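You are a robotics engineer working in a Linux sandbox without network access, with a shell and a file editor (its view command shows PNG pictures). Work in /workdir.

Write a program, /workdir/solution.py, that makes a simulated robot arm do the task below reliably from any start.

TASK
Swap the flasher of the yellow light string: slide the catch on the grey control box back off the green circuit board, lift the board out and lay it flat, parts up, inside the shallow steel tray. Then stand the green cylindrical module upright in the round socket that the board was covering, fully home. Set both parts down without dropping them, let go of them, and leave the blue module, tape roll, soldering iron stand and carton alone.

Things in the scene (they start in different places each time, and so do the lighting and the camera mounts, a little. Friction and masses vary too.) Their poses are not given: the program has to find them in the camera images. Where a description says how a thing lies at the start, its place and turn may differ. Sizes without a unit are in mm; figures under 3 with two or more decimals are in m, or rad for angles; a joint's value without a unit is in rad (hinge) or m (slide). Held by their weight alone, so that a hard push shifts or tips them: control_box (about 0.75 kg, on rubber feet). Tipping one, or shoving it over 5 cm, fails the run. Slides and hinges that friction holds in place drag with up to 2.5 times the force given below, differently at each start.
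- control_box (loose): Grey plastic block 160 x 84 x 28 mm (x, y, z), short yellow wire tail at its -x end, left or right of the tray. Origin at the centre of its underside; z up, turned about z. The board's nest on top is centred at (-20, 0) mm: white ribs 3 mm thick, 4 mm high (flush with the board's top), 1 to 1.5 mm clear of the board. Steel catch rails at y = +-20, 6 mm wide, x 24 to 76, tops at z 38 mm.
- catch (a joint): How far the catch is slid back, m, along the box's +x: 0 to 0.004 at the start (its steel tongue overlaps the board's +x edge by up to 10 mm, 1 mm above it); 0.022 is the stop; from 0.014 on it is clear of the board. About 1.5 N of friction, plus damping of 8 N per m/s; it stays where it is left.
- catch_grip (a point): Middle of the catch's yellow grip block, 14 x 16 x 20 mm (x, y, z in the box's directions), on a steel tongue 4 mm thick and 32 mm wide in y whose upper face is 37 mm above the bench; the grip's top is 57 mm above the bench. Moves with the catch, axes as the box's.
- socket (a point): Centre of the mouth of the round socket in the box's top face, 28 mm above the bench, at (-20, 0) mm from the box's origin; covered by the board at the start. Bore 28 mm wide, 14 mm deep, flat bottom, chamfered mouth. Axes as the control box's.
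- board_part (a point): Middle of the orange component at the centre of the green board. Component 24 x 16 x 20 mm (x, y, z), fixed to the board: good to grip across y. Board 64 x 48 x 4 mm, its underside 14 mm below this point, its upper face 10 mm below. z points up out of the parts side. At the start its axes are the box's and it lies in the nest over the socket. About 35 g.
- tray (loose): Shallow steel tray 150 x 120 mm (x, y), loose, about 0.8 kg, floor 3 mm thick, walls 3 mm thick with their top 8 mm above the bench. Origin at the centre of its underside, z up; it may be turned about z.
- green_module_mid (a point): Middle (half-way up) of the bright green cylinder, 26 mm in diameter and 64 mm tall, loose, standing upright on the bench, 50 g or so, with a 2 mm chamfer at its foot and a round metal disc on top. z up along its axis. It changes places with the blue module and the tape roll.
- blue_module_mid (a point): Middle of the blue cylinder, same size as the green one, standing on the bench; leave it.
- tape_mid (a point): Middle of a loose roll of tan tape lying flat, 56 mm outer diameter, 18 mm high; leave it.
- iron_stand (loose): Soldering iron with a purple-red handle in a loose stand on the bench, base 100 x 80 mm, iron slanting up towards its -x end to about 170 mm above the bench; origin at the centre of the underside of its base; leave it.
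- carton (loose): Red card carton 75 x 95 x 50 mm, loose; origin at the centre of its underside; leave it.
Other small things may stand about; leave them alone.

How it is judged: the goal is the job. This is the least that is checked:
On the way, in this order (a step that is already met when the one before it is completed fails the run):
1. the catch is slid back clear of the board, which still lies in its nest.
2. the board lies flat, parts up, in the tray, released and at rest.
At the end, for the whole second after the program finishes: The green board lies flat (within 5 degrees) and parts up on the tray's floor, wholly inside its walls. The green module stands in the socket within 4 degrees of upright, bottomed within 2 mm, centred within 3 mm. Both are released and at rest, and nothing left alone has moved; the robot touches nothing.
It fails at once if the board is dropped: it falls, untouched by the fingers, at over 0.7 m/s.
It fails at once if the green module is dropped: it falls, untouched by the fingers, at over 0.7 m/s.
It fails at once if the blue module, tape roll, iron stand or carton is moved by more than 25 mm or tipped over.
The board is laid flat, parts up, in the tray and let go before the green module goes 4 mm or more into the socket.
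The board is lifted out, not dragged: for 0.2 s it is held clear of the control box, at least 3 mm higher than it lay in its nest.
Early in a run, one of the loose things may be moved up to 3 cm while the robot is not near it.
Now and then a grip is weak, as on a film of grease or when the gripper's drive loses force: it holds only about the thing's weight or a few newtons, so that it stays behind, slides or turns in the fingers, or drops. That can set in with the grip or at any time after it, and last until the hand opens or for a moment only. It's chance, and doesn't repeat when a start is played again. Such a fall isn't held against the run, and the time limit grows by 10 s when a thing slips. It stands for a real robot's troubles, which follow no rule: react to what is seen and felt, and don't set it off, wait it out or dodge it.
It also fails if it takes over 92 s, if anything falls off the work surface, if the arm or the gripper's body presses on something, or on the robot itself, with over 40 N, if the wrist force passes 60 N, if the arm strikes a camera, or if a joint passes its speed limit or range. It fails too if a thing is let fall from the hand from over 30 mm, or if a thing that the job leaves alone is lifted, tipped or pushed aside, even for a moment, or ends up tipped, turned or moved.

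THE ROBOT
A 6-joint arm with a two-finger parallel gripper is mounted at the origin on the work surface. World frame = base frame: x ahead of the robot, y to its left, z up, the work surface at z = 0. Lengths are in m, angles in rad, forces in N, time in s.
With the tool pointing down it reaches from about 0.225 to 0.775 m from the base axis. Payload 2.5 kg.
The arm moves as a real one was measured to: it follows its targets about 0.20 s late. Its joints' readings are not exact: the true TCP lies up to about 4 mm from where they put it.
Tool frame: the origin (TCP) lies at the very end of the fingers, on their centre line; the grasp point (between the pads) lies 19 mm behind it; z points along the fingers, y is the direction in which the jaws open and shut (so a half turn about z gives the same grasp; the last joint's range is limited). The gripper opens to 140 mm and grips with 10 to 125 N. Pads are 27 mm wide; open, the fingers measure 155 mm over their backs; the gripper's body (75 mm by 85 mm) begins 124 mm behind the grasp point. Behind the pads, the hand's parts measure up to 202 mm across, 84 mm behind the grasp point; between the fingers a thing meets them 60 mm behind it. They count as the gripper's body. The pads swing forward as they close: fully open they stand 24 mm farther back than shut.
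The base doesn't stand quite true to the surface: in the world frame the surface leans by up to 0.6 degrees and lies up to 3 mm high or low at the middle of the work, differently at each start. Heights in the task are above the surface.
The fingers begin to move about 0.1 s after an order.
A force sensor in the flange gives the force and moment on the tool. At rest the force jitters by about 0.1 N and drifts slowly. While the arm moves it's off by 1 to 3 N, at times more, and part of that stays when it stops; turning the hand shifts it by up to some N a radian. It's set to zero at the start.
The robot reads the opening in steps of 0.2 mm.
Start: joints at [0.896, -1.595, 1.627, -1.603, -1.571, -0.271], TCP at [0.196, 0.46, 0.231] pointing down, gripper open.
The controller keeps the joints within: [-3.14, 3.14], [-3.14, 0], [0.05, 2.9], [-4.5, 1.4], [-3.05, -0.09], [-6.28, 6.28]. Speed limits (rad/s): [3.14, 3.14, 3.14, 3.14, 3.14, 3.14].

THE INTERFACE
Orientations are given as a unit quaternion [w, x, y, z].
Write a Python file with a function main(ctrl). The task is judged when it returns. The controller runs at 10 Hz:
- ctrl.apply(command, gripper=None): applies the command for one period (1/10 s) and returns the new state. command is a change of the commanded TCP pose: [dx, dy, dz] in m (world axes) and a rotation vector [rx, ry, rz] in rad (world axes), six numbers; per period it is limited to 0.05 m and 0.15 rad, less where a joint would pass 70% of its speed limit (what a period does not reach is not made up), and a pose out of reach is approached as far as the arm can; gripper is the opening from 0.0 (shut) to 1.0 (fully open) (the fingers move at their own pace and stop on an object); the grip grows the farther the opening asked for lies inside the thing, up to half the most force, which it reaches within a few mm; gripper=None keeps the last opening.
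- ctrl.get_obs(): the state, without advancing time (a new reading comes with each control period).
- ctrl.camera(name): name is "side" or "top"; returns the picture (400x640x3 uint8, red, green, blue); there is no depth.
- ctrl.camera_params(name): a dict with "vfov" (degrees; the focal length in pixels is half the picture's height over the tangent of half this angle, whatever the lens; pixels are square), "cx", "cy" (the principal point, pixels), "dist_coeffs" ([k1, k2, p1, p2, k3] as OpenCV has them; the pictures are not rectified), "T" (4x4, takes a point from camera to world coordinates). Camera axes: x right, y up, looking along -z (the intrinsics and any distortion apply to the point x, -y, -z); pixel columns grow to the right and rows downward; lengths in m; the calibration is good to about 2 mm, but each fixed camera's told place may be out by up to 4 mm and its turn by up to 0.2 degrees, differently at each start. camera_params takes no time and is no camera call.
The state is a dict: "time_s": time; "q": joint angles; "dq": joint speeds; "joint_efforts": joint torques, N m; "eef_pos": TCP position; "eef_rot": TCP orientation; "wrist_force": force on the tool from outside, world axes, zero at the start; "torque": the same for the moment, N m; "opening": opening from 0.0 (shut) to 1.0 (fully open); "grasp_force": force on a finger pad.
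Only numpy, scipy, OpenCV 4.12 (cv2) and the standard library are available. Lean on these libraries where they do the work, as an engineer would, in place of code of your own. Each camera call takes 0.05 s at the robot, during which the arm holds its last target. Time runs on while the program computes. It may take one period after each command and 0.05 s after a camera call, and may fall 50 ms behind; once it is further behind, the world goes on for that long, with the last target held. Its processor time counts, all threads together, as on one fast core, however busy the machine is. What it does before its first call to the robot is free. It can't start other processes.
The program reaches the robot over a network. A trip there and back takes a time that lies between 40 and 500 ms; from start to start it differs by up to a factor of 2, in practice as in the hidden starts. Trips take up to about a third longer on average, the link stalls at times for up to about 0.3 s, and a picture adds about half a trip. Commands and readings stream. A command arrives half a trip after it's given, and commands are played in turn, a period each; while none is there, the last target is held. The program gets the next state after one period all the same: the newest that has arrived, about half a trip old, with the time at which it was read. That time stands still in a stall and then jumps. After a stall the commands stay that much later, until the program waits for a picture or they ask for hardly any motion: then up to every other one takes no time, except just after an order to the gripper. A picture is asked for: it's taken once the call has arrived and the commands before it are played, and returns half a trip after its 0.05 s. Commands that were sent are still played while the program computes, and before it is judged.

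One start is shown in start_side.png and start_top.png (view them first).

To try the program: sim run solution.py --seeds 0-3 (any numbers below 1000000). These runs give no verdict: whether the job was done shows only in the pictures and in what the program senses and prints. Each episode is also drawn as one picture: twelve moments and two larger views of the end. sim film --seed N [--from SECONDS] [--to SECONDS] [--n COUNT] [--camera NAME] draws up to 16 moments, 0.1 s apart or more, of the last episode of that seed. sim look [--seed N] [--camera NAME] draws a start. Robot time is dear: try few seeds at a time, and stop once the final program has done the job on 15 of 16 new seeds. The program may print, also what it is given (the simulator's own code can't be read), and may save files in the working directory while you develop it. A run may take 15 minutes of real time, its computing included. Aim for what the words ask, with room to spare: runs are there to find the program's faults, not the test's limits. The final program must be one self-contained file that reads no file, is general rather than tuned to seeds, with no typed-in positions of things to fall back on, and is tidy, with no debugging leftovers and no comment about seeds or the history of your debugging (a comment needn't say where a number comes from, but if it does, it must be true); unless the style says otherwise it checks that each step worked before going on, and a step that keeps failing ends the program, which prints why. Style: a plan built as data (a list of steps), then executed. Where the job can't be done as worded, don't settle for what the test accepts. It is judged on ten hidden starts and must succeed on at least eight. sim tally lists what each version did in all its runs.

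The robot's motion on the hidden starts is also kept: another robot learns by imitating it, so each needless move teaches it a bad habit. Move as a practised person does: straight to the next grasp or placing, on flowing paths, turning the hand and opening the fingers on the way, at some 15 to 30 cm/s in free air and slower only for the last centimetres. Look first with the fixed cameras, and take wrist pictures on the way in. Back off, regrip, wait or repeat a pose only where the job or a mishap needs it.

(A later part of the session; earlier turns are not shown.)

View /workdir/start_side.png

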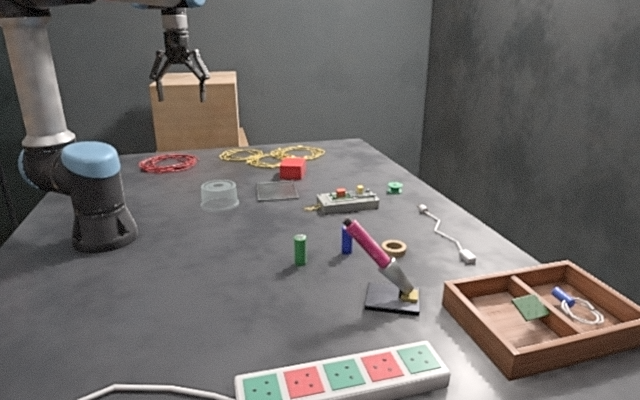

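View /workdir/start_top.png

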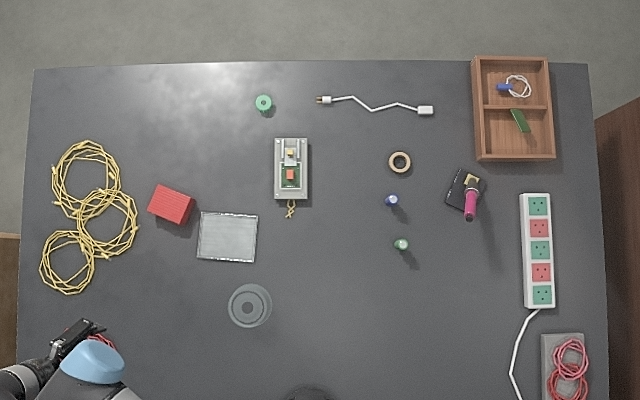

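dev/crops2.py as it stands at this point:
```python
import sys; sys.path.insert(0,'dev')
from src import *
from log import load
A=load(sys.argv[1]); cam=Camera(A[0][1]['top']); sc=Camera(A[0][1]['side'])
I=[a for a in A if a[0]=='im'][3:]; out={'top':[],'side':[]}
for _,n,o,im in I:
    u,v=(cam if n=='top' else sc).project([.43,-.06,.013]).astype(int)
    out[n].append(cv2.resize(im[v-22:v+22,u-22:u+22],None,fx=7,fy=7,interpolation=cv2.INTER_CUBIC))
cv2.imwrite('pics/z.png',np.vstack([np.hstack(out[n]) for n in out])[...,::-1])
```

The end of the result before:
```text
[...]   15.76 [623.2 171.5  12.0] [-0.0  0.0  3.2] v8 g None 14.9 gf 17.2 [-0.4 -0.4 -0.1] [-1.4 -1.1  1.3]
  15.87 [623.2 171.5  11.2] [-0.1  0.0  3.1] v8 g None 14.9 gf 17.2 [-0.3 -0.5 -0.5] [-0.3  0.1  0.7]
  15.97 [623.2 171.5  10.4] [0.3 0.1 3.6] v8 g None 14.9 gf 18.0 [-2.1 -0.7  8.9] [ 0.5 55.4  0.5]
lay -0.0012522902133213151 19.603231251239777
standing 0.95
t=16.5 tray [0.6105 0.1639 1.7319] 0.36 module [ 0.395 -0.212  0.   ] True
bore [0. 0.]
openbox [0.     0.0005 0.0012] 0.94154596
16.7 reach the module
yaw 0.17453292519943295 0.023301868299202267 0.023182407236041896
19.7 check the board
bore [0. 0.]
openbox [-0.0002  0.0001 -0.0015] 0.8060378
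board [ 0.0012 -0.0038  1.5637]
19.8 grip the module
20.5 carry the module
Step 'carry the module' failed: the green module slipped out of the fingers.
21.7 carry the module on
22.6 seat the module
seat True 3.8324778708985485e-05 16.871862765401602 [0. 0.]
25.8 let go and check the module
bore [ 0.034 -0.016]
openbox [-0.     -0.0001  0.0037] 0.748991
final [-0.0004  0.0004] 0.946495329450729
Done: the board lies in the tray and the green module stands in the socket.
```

```bash
cd /workdir; grep -c DBG solution.py; md5sum solution.py; sim run solution.py --seeds 40-45
```

```text
0
e4c66134d8b361158e9ea7c12b309c22  solution.py
seed 40: ran (24.21 s, 0.31 s of it while the program computed)
  peaks (forces smoothed over 0.04 s; joint_speed as a share of its limit): {'wrist_N': 19.83, 'joint_speed': 0.4}
  printed:
    Done: the board lies in the tray and the green module stands in the socket.
seed 41: ran (23.69 s, 0.2 s of it while the program computed)
  peaks (forces smoothed over 0.04 s; joint_speed as a share of its limit): {'wrist_N': 25.87, 'joint_speed': 0.27}
  printed:
    Done: the board lies in the tray and the green module stands in the socket.
seed 42: ran (24.81 s, 0.28 s of it while the program computed)
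  peaks (forces smoothed over 0.04 s; joint_speed as a share of its limit): {'wrist_N': 18.35, 'joint_speed': 0.35}
  printed:
    Done: the board lies in the tray and the green module stands in the socket.
seed 43: ran (24.72 s, 0.2 s of it while the program computed)
  peaks (forces smoothed over 0.04 s; joint_speed as a share of its limit): {'wrist_N': 25.92, 'joint_speed': 0.2}
  printed:
    Done: the board lies in the tray and the green module stands in the socket.
seed 44: ran (24.77 s, 0.38 s of it while the program computed)
  peaks (forces smoothed over 0.04 s; joint_speed as a share of its limit): {'wrist_N': 15.21, 'joint_speed': 0.2}
  printed:
    Done: the board lies in the tray and the green module stands in the socket.
seed 45: ran (25.5 s, 0.33 s of it while the program computed)
  peaks (forces smoothed over 0.04 s; joint_speed as a share of its limit): {'wrist_N': 37.06, 'joint_speed': 0.26}
  printed:
    Done: the board lies in the tray and the green module stands in the socket.
seed 40 drawn, picture: /workdir/pics/film_51_40.png
seed 41 drawn, picture: /workdir/pics/film_51_41.png
seed 42 drawn, picture: /workdir/pics/film_51_42.png
seed 43 drawn, picture: /workdir/pics/film_51_43.png
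seed 44 drawn, picture: /workdir/pics/film_51_44.png
seed 45 drawn, picture: /workdir/pics/film_51_45.png
6 run
```

```bash
cd /workdir; cat > dev/ends.py <<'E'
import sys,glob,os,cv2,numpy as np
R=[]
for s in sys.argv[1:]:
    f=max(glob.glob(f'pics/film_*_{s}.png'),key=os.path.getmtime); im=cv2.imread(f)[675:]
    t=im[70:320,110:480]; d=im[150:350,750:1046]
    t=np.hstack([t,cv2.resize(d,(370,250),interpolation=cv2.INTER_CUBIC)]); cv2.putText(t,s,(5,20),0,.7,(0,255,255),2); R.append(t)
if len(R)%2: R.append(R[0]*0)
cv2.imwrite('pics/ends.png',np.vstack([np.hstack(R[i:i+2]) for i in range(0,len(R),2)]))
E
python3 dev/ends.py 40 41 42 43 44 45
```

View /workdir/pics/ends.png

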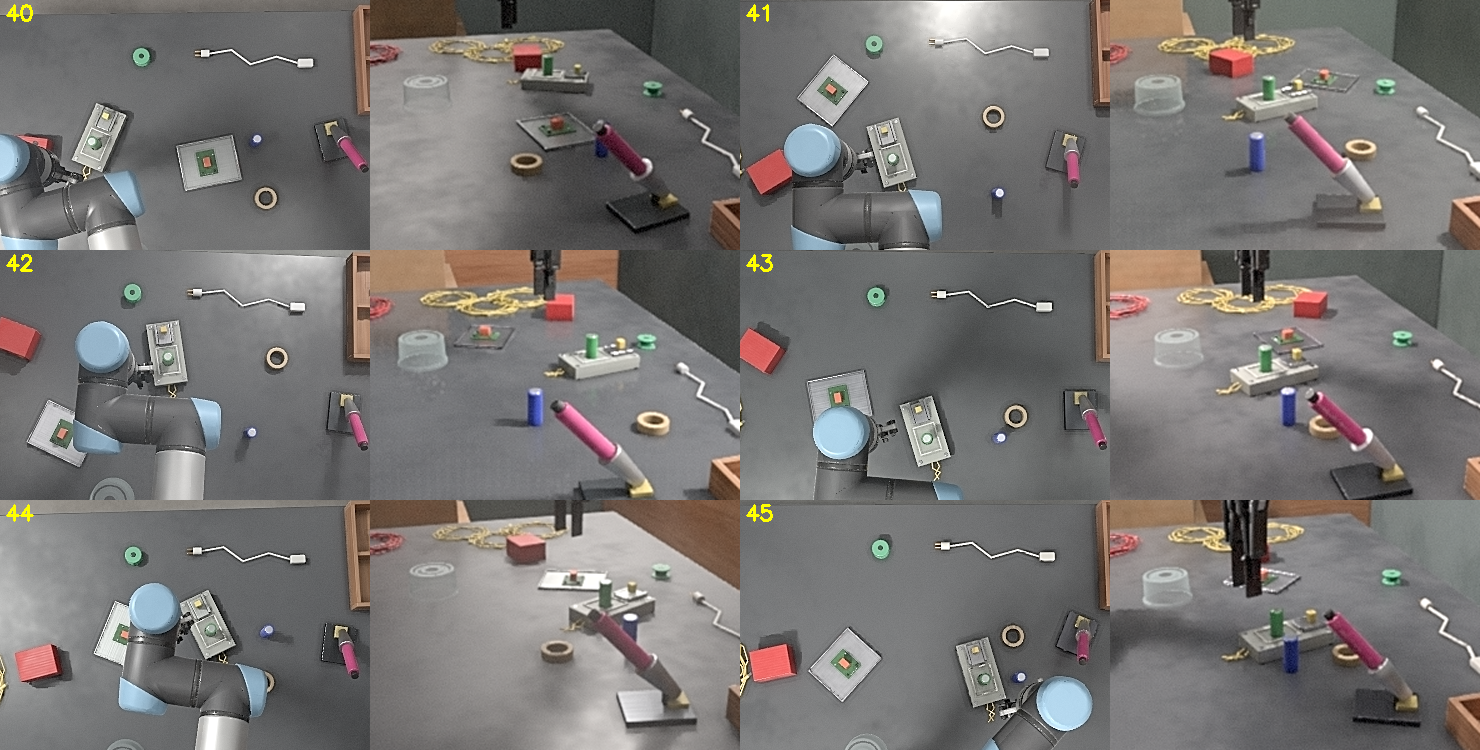

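```bash
cd /workdir; sim run solution.py --seeds 46-50 | grep -v drawn
```

```text
seed 46: ran (24.72 s, 0.28 s of it while the program computed)
  peaks (forces smoothed over 0.04 s; joint_speed as a share of its limit): {'wrist_N': 19.51, 'joint_speed': 0.27}
  printed:
    Done: the board lies in the tray and the green module stands in the socket.
seed 47: ran (23.48 s, 0.17 s of it while the program computed)
  peaks (forces smoothed over 0.04 s; joint_speed as a share of its limit): {'wrist_N': 14.48, 'joint_speed': 0.37}
  printed:
    Done: the board lies in the tray and the green module stands in the socket.
seed 48: ran (27.64 s, 0.21 s of it while the program computed)
  peaks (forces smoothed over 0.04 s; joint_speed as a share of its limit): {'wrist_N': 19.14, 'joint_speed': 0.25}
  printed:
    Done: the board lies in the tray and the green module stands in the socket.
seed 49: ran (25.79 s, 0.27 s of it while the program computed)
  peaks (forces smoothed over 0.04 s; joint_speed as a share of its limit): {'wrist_N': 26.68, 'joint_speed': 0.2}
  printed:
    Done: the board lies in the tray and the green module stands in the socket.
seed 50: ran (23.05 s, 0.05 s of it while the program computed)
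  peaks (forces smoothed over 0.04 s; joint_speed as a share of its limit): {'wrist_N': 15.66, 'joint_speed': 0.19}
  printed:
    Done: the board lies in the tray and the green module stands in the socket.
5 run
```

```bash
cd /workdir; sim run solution.py --seeds 51-55 | grep -v drawn; python3 dev/ends.py 46 47 48 49 50 51 52 53 54 55; sim tally | tail -9
```

View /workdir/pics/ends.png

```text
seed 51: ran (26.68 s, 0.26 s of it while the program computed)
  peaks (forces smoothed over 0.04 s; joint_speed as a share of its limit): {'wrist_N': 16.73, 'joint_speed': 0.37}
  printed:
    Done: the board lies in the tray and the green module stands in the socket.
seed 52: ran (34.2 s, 0.6 s of it while the program computed)
  peaks (forces smoothed over 0.04 s; joint_speed as a share of its limit): {'wrist_N': 16.74, 'joint_speed': 0.42}
  printed:
    Step 'carry the module' failed: the green module slipped out of the fingers.
    Step 'carry the module' failed: the green module slipped out of the fingers.
    Done: the board lies in the tray and the green module stands in the socket.
seed 53: ran (23.04 s, 0.36 s of it while the program computed)
  peaks (forces smoothed over 0.04 s; joint_speed as a share of its limit): {'wrist_N': 23.6, 'joint_speed': 0.31}
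  printed:
    Done: the board lies in the tray and the green module stands in the socket.
seed 54: ran (23.8 s, 0.25 s of it while the program computed)
  peaks (forces smoothed over 0.04 s; joint_speed as a share of its limit): {'wrist_N': 21.53, 'joint_speed': 0.34}
  printed:
    Done: the board lies in the tray and the green module stands in the socket.
seed 55: ran (26.82 s, 0.33 s of it while the program computed)
  peaks (forces smoothed over 0.04 s; joint_speed as a share of its limit): {'wrist_N': 40.09, 'joint_speed': 0.29}
  printed:
    Step 'carry the board' failed: the grip on the board went slack.
    Done: the board lies in the tray and the green module stands in the socket.
5 run
version 17, dev/inj2.py: 1 runs, on seeds 4; peak wrist force 35 N, highest fall 2 mm, largest shift of a thing to be left alone 0 mm
version 18, dev/inj1.py: 1 runs, on seeds 12; peak wrist force 24 N, highest fall 0 mm, largest shift of a thing to be left alone 0 mm
version 19, dev/inj2.py: 1 runs, on seeds 13; peak wrist force 32 N, highest fall 0 mm, largest shift of a thing to be left alone 0 mm
version 20, solution.py: 10 runs, on seeds 20-29; peak wrist force 46 N, highest fall 0 mm, largest shift of a thing to be left alone 0 mm
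version 21, dev/dbg.py: 2 runs, on seeds 23,26; peak wrist force 29 N, highest fall 0 mm, largest shift of a thing to be left alone 0 mm
version 22, dev/inj1.py: 1 runs, on seeds 26; peak wrist force 17 N, highest fall 0 mm, largest shift of a thing to be left alone 0 mm
version 23, dev/inj1.py: 1 runs, on seeds 29; peak wrist force 12 N, highest fall 20 mm, largest shift of a thing to be left alone 0 mm
version 24, dev/inj1.py: 1 runs, on seeds 26; peak wrist force 28 N, highest fall 0 mm, largest shift of a thing to be left alone 0 mm
version 25, solution.py as it stands: 16 runs, on seeds 40-55; peak wrist force 40 N, highest fall 0 mm, largest shift of a thing to be left alone 0 mm
```

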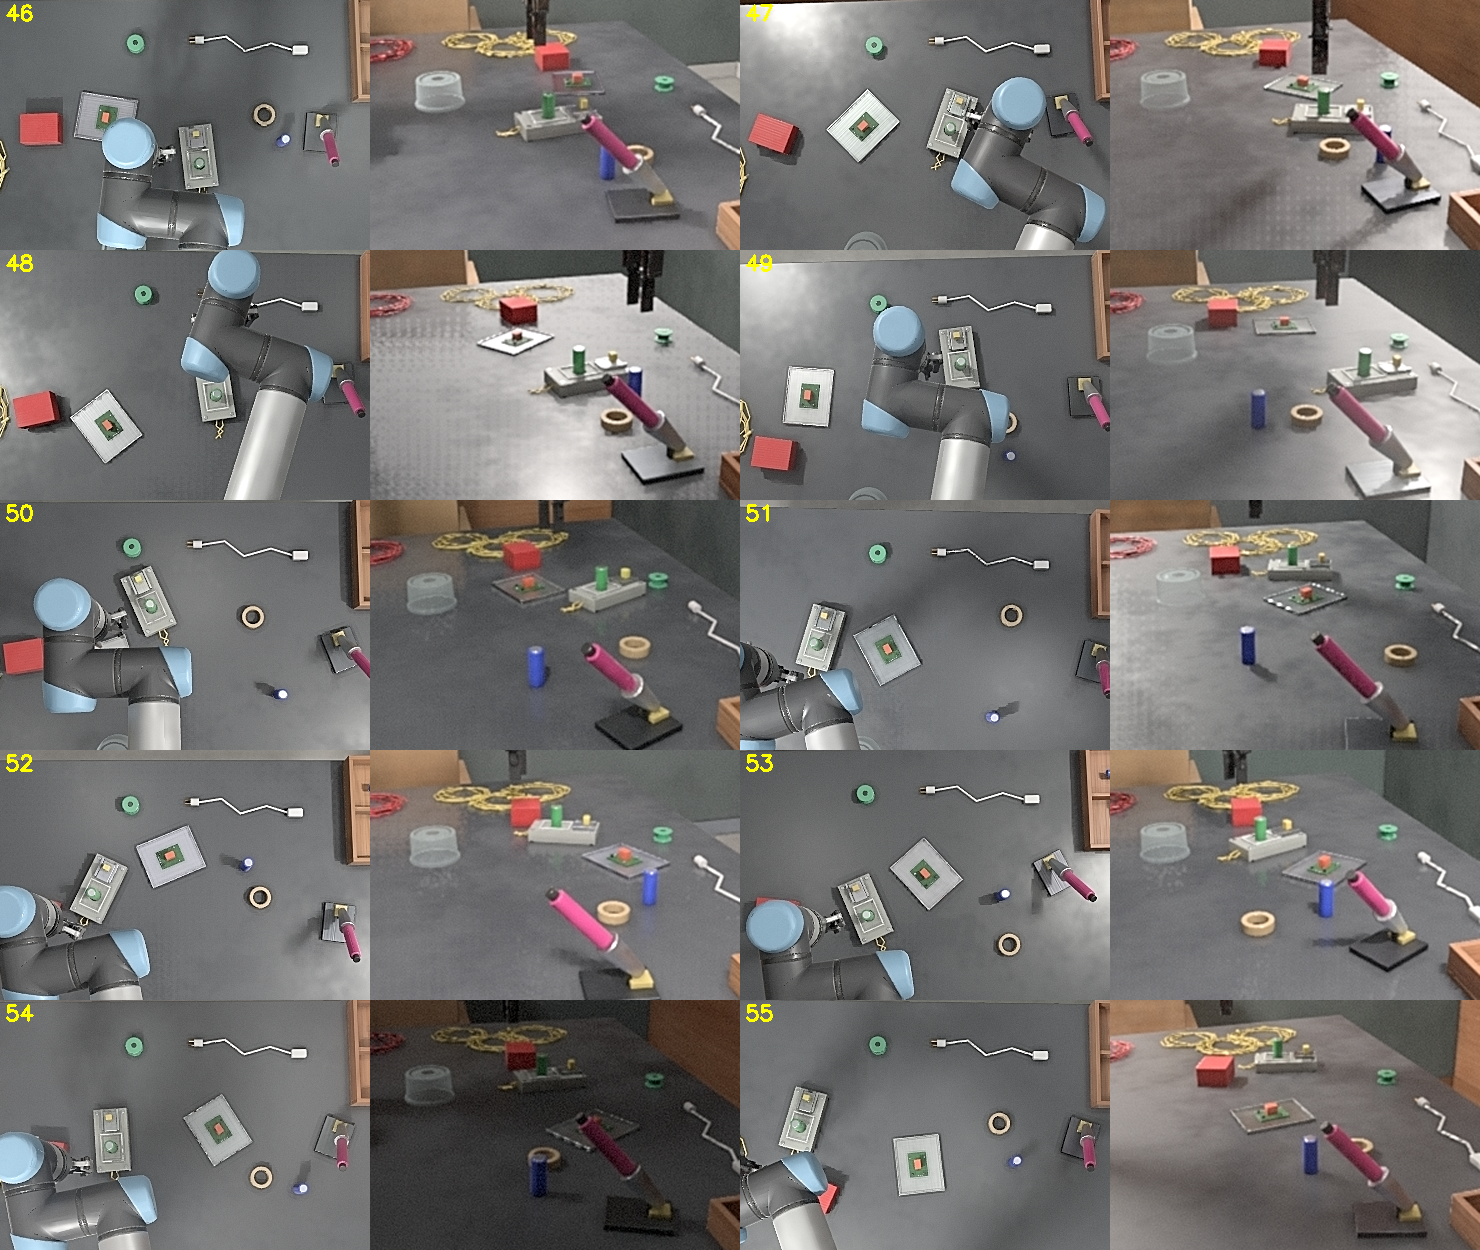

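```bash
cd /workdir; sim film --seed 52 --from 16.5 --to 29 --n 16 --camera side | tail -1; python3 - <<'E'
import cv2,glob
im=cv2.imread(glob.glob('pics/film_*_49.png')[0])[675:]
cv2.imwrite('pics/z.png',cv2.resize(im[130:260,250:420],None,fx=5,fy=5,interpolation=cv2.INTER_CUBIC))
E
cp $(ls -t pics/part_*_52.png | head -1) pics/p52.png; md5sum solution.py; wc -l solution.py; grep -niE 'seed|DBG|open\(' solution.py; sed -n '/^# After a mishap/,$p' solution.py
```

View /workdir/pics/p52.png

View /workdir/pics/z.png

```text
picture: /workdir/pics/part_3_52.png
e4c66134d8b361158e9ea7c12b309c22  solution.py
1205 solution.py
# After a mishap in a step, the step named as its remedy comes next. Remedies lead back into the plan.
Step = namedtuple("Step", "name action remedy then", defaults=[None])

PLAN = [
    Step("survey the bench", Job.survey, "survey the bench"),
    Step("grip the catch", Job.grip_catch, "look for the box"),
    Step("slide the catch back", Job.slide_catch, "look for the box"),
    Step("reach the board", Job.reach_board, "look for the board"),
    Step("check the catch", Job.check_catch, "look for the box"),
    Step("grip the board", Job.grip_board, "look for the board"),
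    Step("carry the board", Job.carry_board, "carry the board on"),
    Step("lay the board in the tray", Job.lay_board, "look for the board"),
    Step("reach the module", Job.reach_module, "look for the module"),
    Step("check the board", Job.check_board, "look for the board"),
    Step("grip the module", Job.grip_module, "look for the module"),
    Step("carry the module", Job.carry_module, "carry the module on"),
    Step("seat the module", Job.seat_module, "look for the module"),
    Step("let go and check the module", Job.leave_module, "look for the module"),
]

REMEDIES = [
    Step("look for the box", Job.look_for_box, "look for the box", then="grip the catch"),
    Step("carry the board on", Job.carry_board_on, "carry the board on", then="lay the board in the tray"),
    Step("look for the board", Job.look_for_board, "look for the board", then="reach the board"),
    Step("carry the module on", Job.carry_module_on, "carry the module on", then="seat the module"),
    Step("look for the module", Job.look_for_module, "look for the module", then="reach the module"),
    Step("put the module back", Job.put_module_back, "look for the module", then="look for the module"),
    Step("pick up the fallen module", Job.pick_up_fallen_module, "look for the module", then="lay the module end on"),
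    Step("lay the module end on", Job.lay_module_end_on, "look for the module", then="stand the module up"),
    Step("stand the module up", Job.stand_module_up, "look for the module", then="look for the module"),
]


def execute(plan, remedies, job):
    """Run the plan. An action that finds things other than planned returns the name of the step to go on with."""
    steps = {step.name: step for step in plan + remedies}
    successor = {step.name: following.name for step, following in zip(plan, plan[1:])}
    failures, name = Counter(), plan[0].name
    while name:
        step = steps[name]
        try:
            name = step.action(job) or step.then or successor.get(name)
        except Mishap as mishap:
            failures[name] += 1
            print(f"Step '{name}' failed: {mishap}.")
            if failures[name] == MAX_TRIES:
                print(f"Giving up after {MAX_TRIES} tries.")
                return
            name = mishap.remedy or step.remedy
    print("Done: the board lies in the tray and the green module stands in the socket.")


def main(ctrl):
    execute(PLAN, REMEDIES, Job(ctrl))
```

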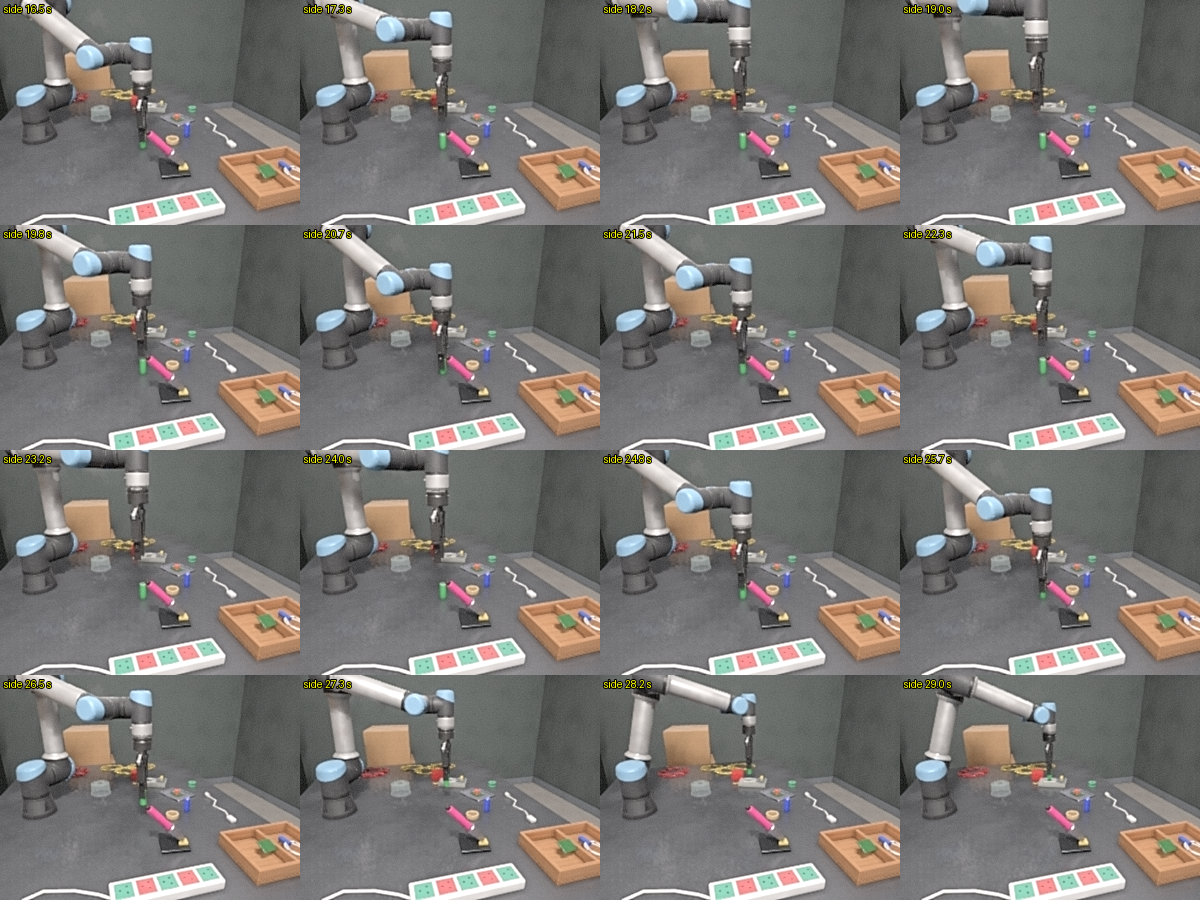

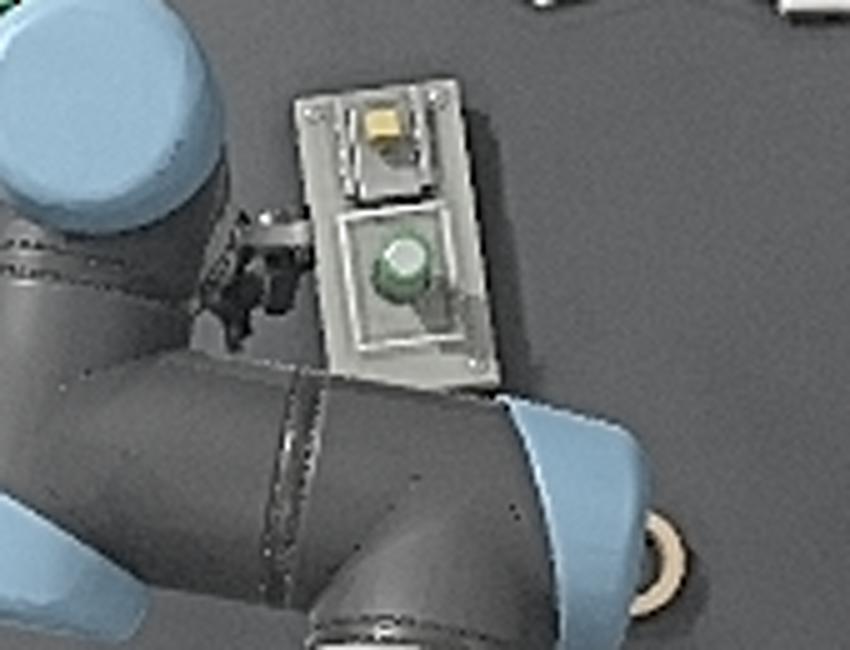

